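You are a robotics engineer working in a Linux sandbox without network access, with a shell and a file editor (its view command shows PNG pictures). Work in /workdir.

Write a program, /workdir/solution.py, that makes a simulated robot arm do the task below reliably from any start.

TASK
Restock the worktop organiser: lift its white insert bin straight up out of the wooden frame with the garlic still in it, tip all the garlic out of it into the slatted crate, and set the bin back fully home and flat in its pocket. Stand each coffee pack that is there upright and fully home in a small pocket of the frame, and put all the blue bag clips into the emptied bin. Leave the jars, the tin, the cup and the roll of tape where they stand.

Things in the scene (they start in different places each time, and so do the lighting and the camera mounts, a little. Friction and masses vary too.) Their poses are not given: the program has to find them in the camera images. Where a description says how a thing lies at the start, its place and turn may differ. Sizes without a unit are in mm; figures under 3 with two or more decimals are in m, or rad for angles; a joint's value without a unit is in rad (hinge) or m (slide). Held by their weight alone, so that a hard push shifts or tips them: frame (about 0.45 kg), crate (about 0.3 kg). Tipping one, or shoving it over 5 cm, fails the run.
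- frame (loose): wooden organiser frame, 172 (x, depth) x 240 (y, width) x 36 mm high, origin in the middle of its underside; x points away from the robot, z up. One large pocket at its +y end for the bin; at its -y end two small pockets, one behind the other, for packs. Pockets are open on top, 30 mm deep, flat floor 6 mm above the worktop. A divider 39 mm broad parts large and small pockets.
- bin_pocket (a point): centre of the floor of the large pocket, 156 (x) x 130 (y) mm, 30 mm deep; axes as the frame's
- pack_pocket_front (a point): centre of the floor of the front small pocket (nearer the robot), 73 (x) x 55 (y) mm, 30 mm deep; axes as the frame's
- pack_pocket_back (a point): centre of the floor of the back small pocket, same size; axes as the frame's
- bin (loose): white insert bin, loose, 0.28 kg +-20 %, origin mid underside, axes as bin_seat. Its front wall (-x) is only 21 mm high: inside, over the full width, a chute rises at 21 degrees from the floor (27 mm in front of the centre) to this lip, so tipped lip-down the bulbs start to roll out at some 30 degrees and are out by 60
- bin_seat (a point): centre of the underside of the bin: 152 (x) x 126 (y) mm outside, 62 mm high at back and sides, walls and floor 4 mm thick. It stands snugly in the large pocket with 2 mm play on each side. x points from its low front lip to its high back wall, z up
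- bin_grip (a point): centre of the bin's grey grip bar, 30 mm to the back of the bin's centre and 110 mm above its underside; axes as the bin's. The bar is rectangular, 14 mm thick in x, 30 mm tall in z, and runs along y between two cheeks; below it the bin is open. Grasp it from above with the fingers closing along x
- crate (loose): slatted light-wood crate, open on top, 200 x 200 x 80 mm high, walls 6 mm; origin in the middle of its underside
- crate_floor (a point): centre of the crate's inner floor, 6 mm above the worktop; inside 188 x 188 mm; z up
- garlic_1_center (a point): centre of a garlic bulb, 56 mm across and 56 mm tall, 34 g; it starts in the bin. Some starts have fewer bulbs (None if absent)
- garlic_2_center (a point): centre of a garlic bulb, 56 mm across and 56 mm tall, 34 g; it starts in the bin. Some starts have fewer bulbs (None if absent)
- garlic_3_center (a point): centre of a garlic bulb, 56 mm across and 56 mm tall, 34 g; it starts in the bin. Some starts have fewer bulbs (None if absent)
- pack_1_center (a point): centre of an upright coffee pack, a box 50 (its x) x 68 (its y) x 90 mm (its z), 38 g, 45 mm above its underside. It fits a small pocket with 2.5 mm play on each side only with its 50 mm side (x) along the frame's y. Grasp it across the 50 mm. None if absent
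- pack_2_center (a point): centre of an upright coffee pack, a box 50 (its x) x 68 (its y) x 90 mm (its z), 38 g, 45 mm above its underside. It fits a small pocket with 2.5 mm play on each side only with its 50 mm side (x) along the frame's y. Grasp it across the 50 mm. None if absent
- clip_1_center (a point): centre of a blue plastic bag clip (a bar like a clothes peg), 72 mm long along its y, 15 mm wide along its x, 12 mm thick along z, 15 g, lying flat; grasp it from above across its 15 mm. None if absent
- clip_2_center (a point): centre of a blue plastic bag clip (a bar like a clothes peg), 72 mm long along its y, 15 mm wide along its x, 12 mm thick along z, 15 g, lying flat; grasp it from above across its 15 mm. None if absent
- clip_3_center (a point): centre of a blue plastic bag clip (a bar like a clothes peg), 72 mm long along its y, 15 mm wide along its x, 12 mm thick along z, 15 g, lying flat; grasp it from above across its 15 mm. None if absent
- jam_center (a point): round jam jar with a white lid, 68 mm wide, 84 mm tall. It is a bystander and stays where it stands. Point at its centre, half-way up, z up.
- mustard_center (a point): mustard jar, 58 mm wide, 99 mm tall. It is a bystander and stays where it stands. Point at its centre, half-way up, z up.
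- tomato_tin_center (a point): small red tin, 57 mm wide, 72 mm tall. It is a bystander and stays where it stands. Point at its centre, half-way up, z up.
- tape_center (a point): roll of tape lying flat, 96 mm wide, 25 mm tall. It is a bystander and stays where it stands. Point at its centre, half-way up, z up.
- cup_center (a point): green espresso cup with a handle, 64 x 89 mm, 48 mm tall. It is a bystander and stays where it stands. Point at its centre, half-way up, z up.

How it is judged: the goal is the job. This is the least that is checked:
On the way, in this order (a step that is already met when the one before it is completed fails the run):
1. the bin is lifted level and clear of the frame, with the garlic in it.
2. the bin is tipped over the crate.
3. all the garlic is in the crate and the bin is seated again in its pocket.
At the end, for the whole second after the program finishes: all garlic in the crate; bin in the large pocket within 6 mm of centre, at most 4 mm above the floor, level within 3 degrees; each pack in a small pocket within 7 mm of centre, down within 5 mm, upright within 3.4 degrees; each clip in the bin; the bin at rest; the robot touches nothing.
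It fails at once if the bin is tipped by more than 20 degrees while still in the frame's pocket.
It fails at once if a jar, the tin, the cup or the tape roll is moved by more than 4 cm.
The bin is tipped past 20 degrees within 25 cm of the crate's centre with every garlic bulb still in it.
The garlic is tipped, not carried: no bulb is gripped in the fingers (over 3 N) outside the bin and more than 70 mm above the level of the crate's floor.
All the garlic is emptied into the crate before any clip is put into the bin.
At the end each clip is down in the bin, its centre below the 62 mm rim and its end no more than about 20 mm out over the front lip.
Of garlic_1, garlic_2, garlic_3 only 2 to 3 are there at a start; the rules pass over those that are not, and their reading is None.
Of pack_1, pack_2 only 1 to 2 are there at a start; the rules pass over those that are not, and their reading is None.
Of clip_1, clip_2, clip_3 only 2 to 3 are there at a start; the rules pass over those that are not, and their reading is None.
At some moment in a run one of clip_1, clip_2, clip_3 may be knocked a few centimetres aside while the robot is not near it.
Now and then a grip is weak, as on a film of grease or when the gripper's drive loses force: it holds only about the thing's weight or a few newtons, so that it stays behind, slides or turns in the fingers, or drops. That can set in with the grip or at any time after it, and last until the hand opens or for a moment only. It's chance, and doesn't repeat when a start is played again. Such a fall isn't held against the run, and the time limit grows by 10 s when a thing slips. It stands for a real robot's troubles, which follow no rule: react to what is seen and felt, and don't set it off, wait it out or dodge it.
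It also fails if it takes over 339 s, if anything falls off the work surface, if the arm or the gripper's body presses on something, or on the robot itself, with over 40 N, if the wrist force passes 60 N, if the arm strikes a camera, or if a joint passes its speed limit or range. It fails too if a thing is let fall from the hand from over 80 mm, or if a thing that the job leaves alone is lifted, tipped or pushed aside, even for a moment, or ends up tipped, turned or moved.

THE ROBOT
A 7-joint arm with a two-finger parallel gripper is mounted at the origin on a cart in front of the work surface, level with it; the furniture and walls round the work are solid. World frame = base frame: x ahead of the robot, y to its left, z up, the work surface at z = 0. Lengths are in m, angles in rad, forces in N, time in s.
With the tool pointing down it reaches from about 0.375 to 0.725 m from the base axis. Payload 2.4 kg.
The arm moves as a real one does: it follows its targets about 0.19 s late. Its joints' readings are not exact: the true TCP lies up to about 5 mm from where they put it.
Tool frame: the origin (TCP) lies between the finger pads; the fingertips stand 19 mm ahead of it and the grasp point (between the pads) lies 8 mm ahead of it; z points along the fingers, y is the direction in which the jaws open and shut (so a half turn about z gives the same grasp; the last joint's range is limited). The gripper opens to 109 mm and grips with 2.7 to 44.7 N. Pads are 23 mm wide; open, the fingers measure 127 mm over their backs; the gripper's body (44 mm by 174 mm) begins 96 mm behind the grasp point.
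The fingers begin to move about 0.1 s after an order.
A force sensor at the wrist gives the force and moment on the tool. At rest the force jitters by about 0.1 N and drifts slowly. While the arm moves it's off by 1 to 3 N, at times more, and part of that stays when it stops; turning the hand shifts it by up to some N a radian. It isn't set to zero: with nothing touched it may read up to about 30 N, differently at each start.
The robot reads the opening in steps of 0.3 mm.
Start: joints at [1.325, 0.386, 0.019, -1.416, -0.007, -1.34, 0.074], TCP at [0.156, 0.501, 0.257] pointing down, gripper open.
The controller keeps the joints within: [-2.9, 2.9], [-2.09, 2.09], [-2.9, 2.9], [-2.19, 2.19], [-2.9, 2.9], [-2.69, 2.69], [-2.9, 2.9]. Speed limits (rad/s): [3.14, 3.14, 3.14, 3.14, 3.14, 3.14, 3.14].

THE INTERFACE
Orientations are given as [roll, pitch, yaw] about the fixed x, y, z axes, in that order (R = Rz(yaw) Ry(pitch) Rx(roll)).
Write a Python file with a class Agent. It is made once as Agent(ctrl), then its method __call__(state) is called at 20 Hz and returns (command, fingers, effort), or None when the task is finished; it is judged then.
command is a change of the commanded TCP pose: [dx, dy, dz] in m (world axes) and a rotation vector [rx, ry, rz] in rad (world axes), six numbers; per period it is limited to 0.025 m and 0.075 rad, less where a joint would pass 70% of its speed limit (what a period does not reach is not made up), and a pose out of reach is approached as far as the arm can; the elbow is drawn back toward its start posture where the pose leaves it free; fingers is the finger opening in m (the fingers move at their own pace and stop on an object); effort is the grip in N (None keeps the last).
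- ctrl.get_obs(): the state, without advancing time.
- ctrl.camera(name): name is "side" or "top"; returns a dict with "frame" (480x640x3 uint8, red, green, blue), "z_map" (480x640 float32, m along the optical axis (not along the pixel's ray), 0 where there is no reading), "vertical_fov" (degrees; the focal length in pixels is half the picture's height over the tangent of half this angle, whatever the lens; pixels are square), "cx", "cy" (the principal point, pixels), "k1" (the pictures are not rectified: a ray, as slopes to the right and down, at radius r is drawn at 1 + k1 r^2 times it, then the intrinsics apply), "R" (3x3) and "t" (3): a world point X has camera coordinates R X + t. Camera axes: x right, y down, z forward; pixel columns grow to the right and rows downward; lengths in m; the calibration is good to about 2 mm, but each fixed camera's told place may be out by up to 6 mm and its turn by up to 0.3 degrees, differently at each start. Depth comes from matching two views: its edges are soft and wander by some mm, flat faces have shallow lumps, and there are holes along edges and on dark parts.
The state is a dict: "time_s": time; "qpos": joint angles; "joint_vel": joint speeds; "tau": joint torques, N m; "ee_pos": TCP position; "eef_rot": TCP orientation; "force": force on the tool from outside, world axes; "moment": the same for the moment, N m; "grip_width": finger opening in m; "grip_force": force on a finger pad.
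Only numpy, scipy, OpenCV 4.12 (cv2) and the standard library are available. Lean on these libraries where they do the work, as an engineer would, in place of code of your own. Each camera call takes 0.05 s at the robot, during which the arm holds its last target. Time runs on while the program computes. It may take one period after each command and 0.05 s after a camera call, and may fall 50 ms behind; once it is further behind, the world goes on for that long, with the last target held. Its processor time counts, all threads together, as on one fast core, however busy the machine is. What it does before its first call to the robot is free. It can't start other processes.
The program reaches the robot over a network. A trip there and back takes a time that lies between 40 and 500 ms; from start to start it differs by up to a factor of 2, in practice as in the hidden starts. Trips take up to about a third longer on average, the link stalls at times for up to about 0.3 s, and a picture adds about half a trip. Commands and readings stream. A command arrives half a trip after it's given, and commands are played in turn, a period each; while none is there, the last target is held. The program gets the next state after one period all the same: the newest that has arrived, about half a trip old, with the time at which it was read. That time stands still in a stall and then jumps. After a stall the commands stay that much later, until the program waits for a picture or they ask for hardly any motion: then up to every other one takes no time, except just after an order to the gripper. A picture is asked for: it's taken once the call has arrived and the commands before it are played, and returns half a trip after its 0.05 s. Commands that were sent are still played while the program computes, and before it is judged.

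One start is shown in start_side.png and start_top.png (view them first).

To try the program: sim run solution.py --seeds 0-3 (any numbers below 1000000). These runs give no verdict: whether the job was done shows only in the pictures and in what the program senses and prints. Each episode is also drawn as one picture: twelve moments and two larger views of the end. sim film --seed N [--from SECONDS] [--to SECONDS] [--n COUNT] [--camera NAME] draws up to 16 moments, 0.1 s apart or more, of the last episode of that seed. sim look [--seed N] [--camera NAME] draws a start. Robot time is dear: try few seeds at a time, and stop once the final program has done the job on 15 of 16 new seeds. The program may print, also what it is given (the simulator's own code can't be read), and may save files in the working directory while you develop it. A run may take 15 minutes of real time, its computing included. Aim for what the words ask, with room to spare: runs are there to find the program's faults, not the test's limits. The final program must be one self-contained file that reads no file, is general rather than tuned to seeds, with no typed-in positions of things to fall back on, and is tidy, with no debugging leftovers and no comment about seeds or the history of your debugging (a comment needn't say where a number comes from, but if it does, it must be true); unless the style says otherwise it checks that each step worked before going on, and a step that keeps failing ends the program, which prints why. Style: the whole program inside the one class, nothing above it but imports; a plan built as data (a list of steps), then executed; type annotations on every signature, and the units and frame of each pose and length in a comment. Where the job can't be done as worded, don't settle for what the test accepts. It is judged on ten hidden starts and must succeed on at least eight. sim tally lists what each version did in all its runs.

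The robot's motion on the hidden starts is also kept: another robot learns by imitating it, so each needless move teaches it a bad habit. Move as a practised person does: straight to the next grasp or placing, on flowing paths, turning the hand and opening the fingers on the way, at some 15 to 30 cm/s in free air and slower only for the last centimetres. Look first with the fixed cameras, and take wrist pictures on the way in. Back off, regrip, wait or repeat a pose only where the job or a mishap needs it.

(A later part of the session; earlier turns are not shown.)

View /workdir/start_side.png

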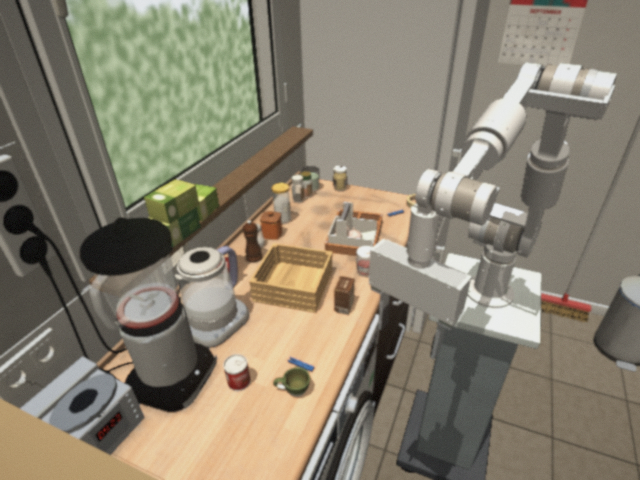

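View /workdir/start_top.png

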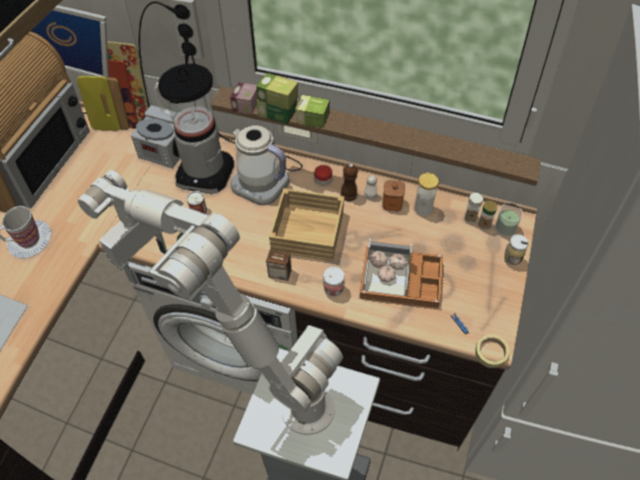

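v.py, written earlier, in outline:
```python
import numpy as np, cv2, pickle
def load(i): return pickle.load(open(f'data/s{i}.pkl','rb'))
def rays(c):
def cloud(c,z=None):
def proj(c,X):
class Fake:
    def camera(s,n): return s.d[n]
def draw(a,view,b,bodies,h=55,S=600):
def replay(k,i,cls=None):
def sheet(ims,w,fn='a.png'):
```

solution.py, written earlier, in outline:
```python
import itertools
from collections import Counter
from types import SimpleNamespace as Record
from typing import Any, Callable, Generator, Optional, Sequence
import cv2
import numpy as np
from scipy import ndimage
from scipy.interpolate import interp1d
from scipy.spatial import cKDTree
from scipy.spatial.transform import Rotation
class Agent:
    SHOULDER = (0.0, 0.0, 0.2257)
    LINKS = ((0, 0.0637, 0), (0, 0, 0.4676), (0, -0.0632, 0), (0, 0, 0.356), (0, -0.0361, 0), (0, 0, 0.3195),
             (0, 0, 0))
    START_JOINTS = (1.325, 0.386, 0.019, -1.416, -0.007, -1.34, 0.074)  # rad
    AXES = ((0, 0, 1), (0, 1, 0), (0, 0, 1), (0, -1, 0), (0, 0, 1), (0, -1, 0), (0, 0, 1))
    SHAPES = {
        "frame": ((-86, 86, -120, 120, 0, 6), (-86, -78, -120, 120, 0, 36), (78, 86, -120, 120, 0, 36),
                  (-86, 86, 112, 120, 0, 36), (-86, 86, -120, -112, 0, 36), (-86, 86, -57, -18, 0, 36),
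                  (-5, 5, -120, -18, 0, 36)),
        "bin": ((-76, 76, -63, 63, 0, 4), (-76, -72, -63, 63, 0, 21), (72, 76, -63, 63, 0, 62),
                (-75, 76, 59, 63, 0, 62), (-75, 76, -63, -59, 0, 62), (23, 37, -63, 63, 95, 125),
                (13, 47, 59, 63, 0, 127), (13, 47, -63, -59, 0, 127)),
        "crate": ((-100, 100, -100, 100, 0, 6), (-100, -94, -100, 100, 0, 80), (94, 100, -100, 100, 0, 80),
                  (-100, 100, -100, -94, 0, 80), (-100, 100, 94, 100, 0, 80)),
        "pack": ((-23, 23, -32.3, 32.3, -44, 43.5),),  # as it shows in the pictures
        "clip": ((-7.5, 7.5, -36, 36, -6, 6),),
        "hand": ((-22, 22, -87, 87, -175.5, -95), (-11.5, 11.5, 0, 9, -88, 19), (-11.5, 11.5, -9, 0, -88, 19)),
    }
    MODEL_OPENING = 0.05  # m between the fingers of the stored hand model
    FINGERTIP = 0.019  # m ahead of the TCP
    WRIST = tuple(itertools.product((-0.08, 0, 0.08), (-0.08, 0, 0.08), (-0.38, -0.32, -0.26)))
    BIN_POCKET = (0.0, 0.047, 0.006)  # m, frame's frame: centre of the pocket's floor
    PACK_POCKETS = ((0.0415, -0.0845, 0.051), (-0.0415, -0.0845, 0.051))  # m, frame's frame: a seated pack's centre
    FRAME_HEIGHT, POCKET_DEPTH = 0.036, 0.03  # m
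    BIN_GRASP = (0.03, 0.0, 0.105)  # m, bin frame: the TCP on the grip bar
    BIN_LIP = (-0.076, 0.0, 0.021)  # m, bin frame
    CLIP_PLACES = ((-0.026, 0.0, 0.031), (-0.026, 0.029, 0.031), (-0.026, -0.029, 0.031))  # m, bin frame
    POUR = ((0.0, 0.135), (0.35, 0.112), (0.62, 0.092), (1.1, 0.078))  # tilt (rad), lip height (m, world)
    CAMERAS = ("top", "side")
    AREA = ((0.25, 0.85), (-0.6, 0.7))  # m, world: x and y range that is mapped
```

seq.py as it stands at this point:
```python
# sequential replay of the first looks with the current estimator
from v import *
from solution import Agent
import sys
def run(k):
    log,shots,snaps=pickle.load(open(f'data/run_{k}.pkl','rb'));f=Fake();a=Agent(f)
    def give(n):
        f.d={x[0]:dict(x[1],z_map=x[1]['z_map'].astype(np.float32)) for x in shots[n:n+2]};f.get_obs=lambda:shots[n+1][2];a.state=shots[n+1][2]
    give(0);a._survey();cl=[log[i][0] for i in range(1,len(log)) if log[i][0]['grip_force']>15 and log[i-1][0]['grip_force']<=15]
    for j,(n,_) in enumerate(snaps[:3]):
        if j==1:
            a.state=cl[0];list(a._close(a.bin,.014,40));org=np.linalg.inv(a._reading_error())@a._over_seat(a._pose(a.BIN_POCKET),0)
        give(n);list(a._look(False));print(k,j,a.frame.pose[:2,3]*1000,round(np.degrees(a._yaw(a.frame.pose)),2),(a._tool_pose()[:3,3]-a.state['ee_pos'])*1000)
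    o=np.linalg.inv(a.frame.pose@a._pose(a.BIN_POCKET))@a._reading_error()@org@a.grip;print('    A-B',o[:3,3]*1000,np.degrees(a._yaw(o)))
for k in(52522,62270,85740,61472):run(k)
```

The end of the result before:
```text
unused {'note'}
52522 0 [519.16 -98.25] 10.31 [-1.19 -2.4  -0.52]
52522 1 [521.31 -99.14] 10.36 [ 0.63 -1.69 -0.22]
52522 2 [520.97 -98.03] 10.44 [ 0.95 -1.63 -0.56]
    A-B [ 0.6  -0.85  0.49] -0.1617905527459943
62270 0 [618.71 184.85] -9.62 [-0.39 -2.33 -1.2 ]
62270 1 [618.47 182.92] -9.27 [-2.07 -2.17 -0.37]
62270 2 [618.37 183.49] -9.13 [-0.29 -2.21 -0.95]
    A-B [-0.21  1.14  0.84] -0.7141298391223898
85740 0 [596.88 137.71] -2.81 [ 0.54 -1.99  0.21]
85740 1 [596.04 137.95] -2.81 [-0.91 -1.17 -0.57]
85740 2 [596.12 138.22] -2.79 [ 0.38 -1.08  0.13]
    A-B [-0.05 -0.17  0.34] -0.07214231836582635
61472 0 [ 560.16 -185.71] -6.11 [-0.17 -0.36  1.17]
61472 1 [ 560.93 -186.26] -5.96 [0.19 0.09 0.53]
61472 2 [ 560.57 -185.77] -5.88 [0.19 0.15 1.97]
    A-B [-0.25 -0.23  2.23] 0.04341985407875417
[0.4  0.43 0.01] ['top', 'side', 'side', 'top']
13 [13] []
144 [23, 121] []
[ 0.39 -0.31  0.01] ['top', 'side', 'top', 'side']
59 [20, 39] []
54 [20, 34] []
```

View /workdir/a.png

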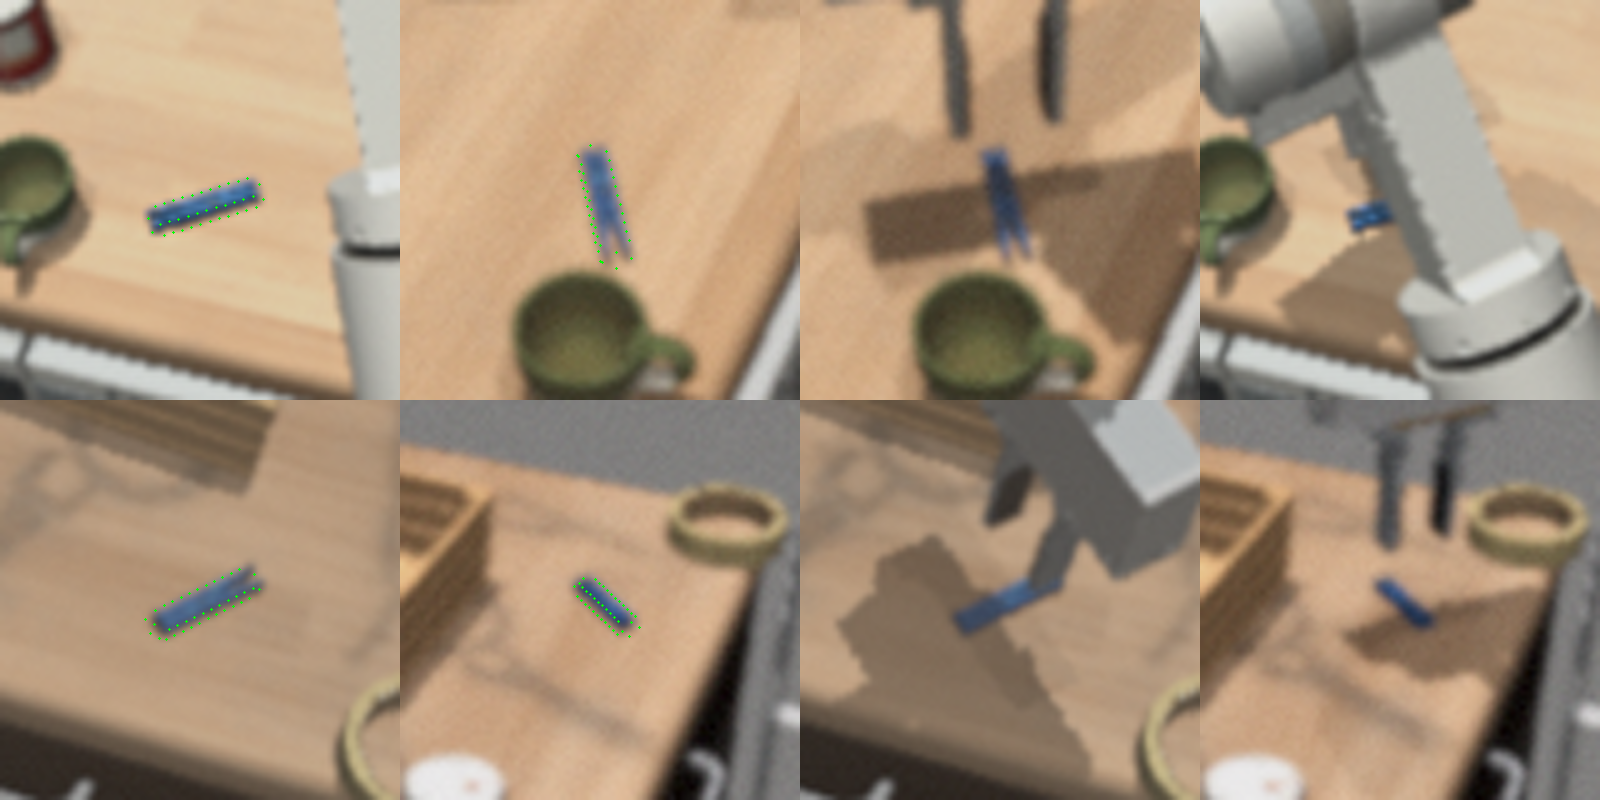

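```bash
cd /workdir; python3 - <<'E'
from v import *
for k in(62270,85740):
    log,shots,snaps=D=pickle.load(open(f'data/run_{k}.pkl','rb'));a=replay(D,len(snaps)-1);a.covariance=np.eye(25)*1e-6;list(a._look(False));c=a.clips[0]
    for n,s,st in shots[snaps[-1][0]:]:
        a.ctrl.d={n:dict(s,z_map=s['z_map'].astype(np.float32))};v=a._view(n);P=a._apply(c.pose,np.linspace((0,-.033,.003),(0,.033,.003),9))
        px=a._project(v,P)[None];C=a._sample(v.image,px)[0]/a._cloud(v).tone;print(n,C[:,2]/C[:,0],C[:,1]/C[:,0],C[:,2],np.median(a._sample(v.nearest,px)[0]-a._local(v.pose,P)[:,2]))
from solution import Agent
ims=[]
for i in(1,4,6,7):
    d=load(i);f=Fake();f.d={n:d[n][0] for n in('top','side')};a=Agent(f);a.state=d['st'];a._survey()
    for v in a.views:
        r,g,b=cv2.split(v.image/a._cloud(v).tone);m=(b>1.9*r)&(g>1.15*r)&(b-r>.2);im=v.image[...,::-1].astype(np.uint8)//2;im[m]=0,255,255;ims.append(im[150:420,100:560])
sheet(ims,4)
E
```

View /workdir/a.png

```text
top [1.66 3.54 3.35 2.74 3.06 3.45 3.4  3.41 2.12] [1.2  1.98 1.9  1.68 1.77 1.94 1.92 1.93 1.39] [0.96 1.1  1.18 1.01 1.05 1.07 0.96 0.87 0.84] 0.006378795839617313
side [1.73 2.82 2.91 2.7  2.99 2.86 1.95 1.26 1.09] [1.21 1.62 1.74 1.58 1.64 1.59 1.28 1.05 1.02] [1.03 1.01 1.13 1.01 1.05 0.99 0.99 0.99 0.9 ] 0.005323219033616766
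side [1.7  2.49 2.21 2.18 2.59 2.45 1.97 1.4  1.09] [1.21 1.45 1.37 1.38 1.52 1.48 1.3  1.1  1.01] [0.88 0.67 0.55 0.51 0.62 0.62 0.65 0.82 0.89] 0.003352520754978494
top [1.43 1.43 1.43 1.42 1.42 1.58 3.27 3.41 2.1 ] [1.19 1.19 1.19 1.19 1.19 1.23 1.89 1.93 1.39] [1.23 1.24 1.23 0.95 0.71 0.72 0.7  0.86 0.83] -0.5911486447184331
top [1.31 1.82 2.4  2.56 2.38 2.61 2.59 2.63 1.37] [1.1  1.28 1.5  1.6  1.53 1.64 1.57 1.6  1.1 ] [0.86 0.89 1.01 1.1  1.05 1.15 1.09 1.1  0.71] -0.011632874149732464
side [1.89 2.76 3.05 3.04 2.97 3.26 3.33 2.77 1.43] [1.29 1.57 1.67 1.68 1.65 1.78 1.75 1.54 1.11] [0.85 0.92 0.98 0.99 1.03 1.08 1.03 0.88 0.78] -0.008020487612126592
top [1.49 1.48 2.36 2.66 2.4  2.35 2.28 2.28 1.34] [1.2  1.18 1.49 1.63 1.52 1.48 1.42 1.44 1.09] [0.68 0.66 0.92 1.04 0.91 0.78 0.74 0.75 0.61] -0.013945235460222527
side [1.85 2.7  2.96 2.83 2.56 2.77 2.85 2.81 1.63] [1.27 1.55 1.65 1.61 1.49 1.55 1.59 1.58 1.16] [0.84 0.89 0.92 0.84 0.72 0.64 0.63 0.56 0.54] -0.006295230981602673
```

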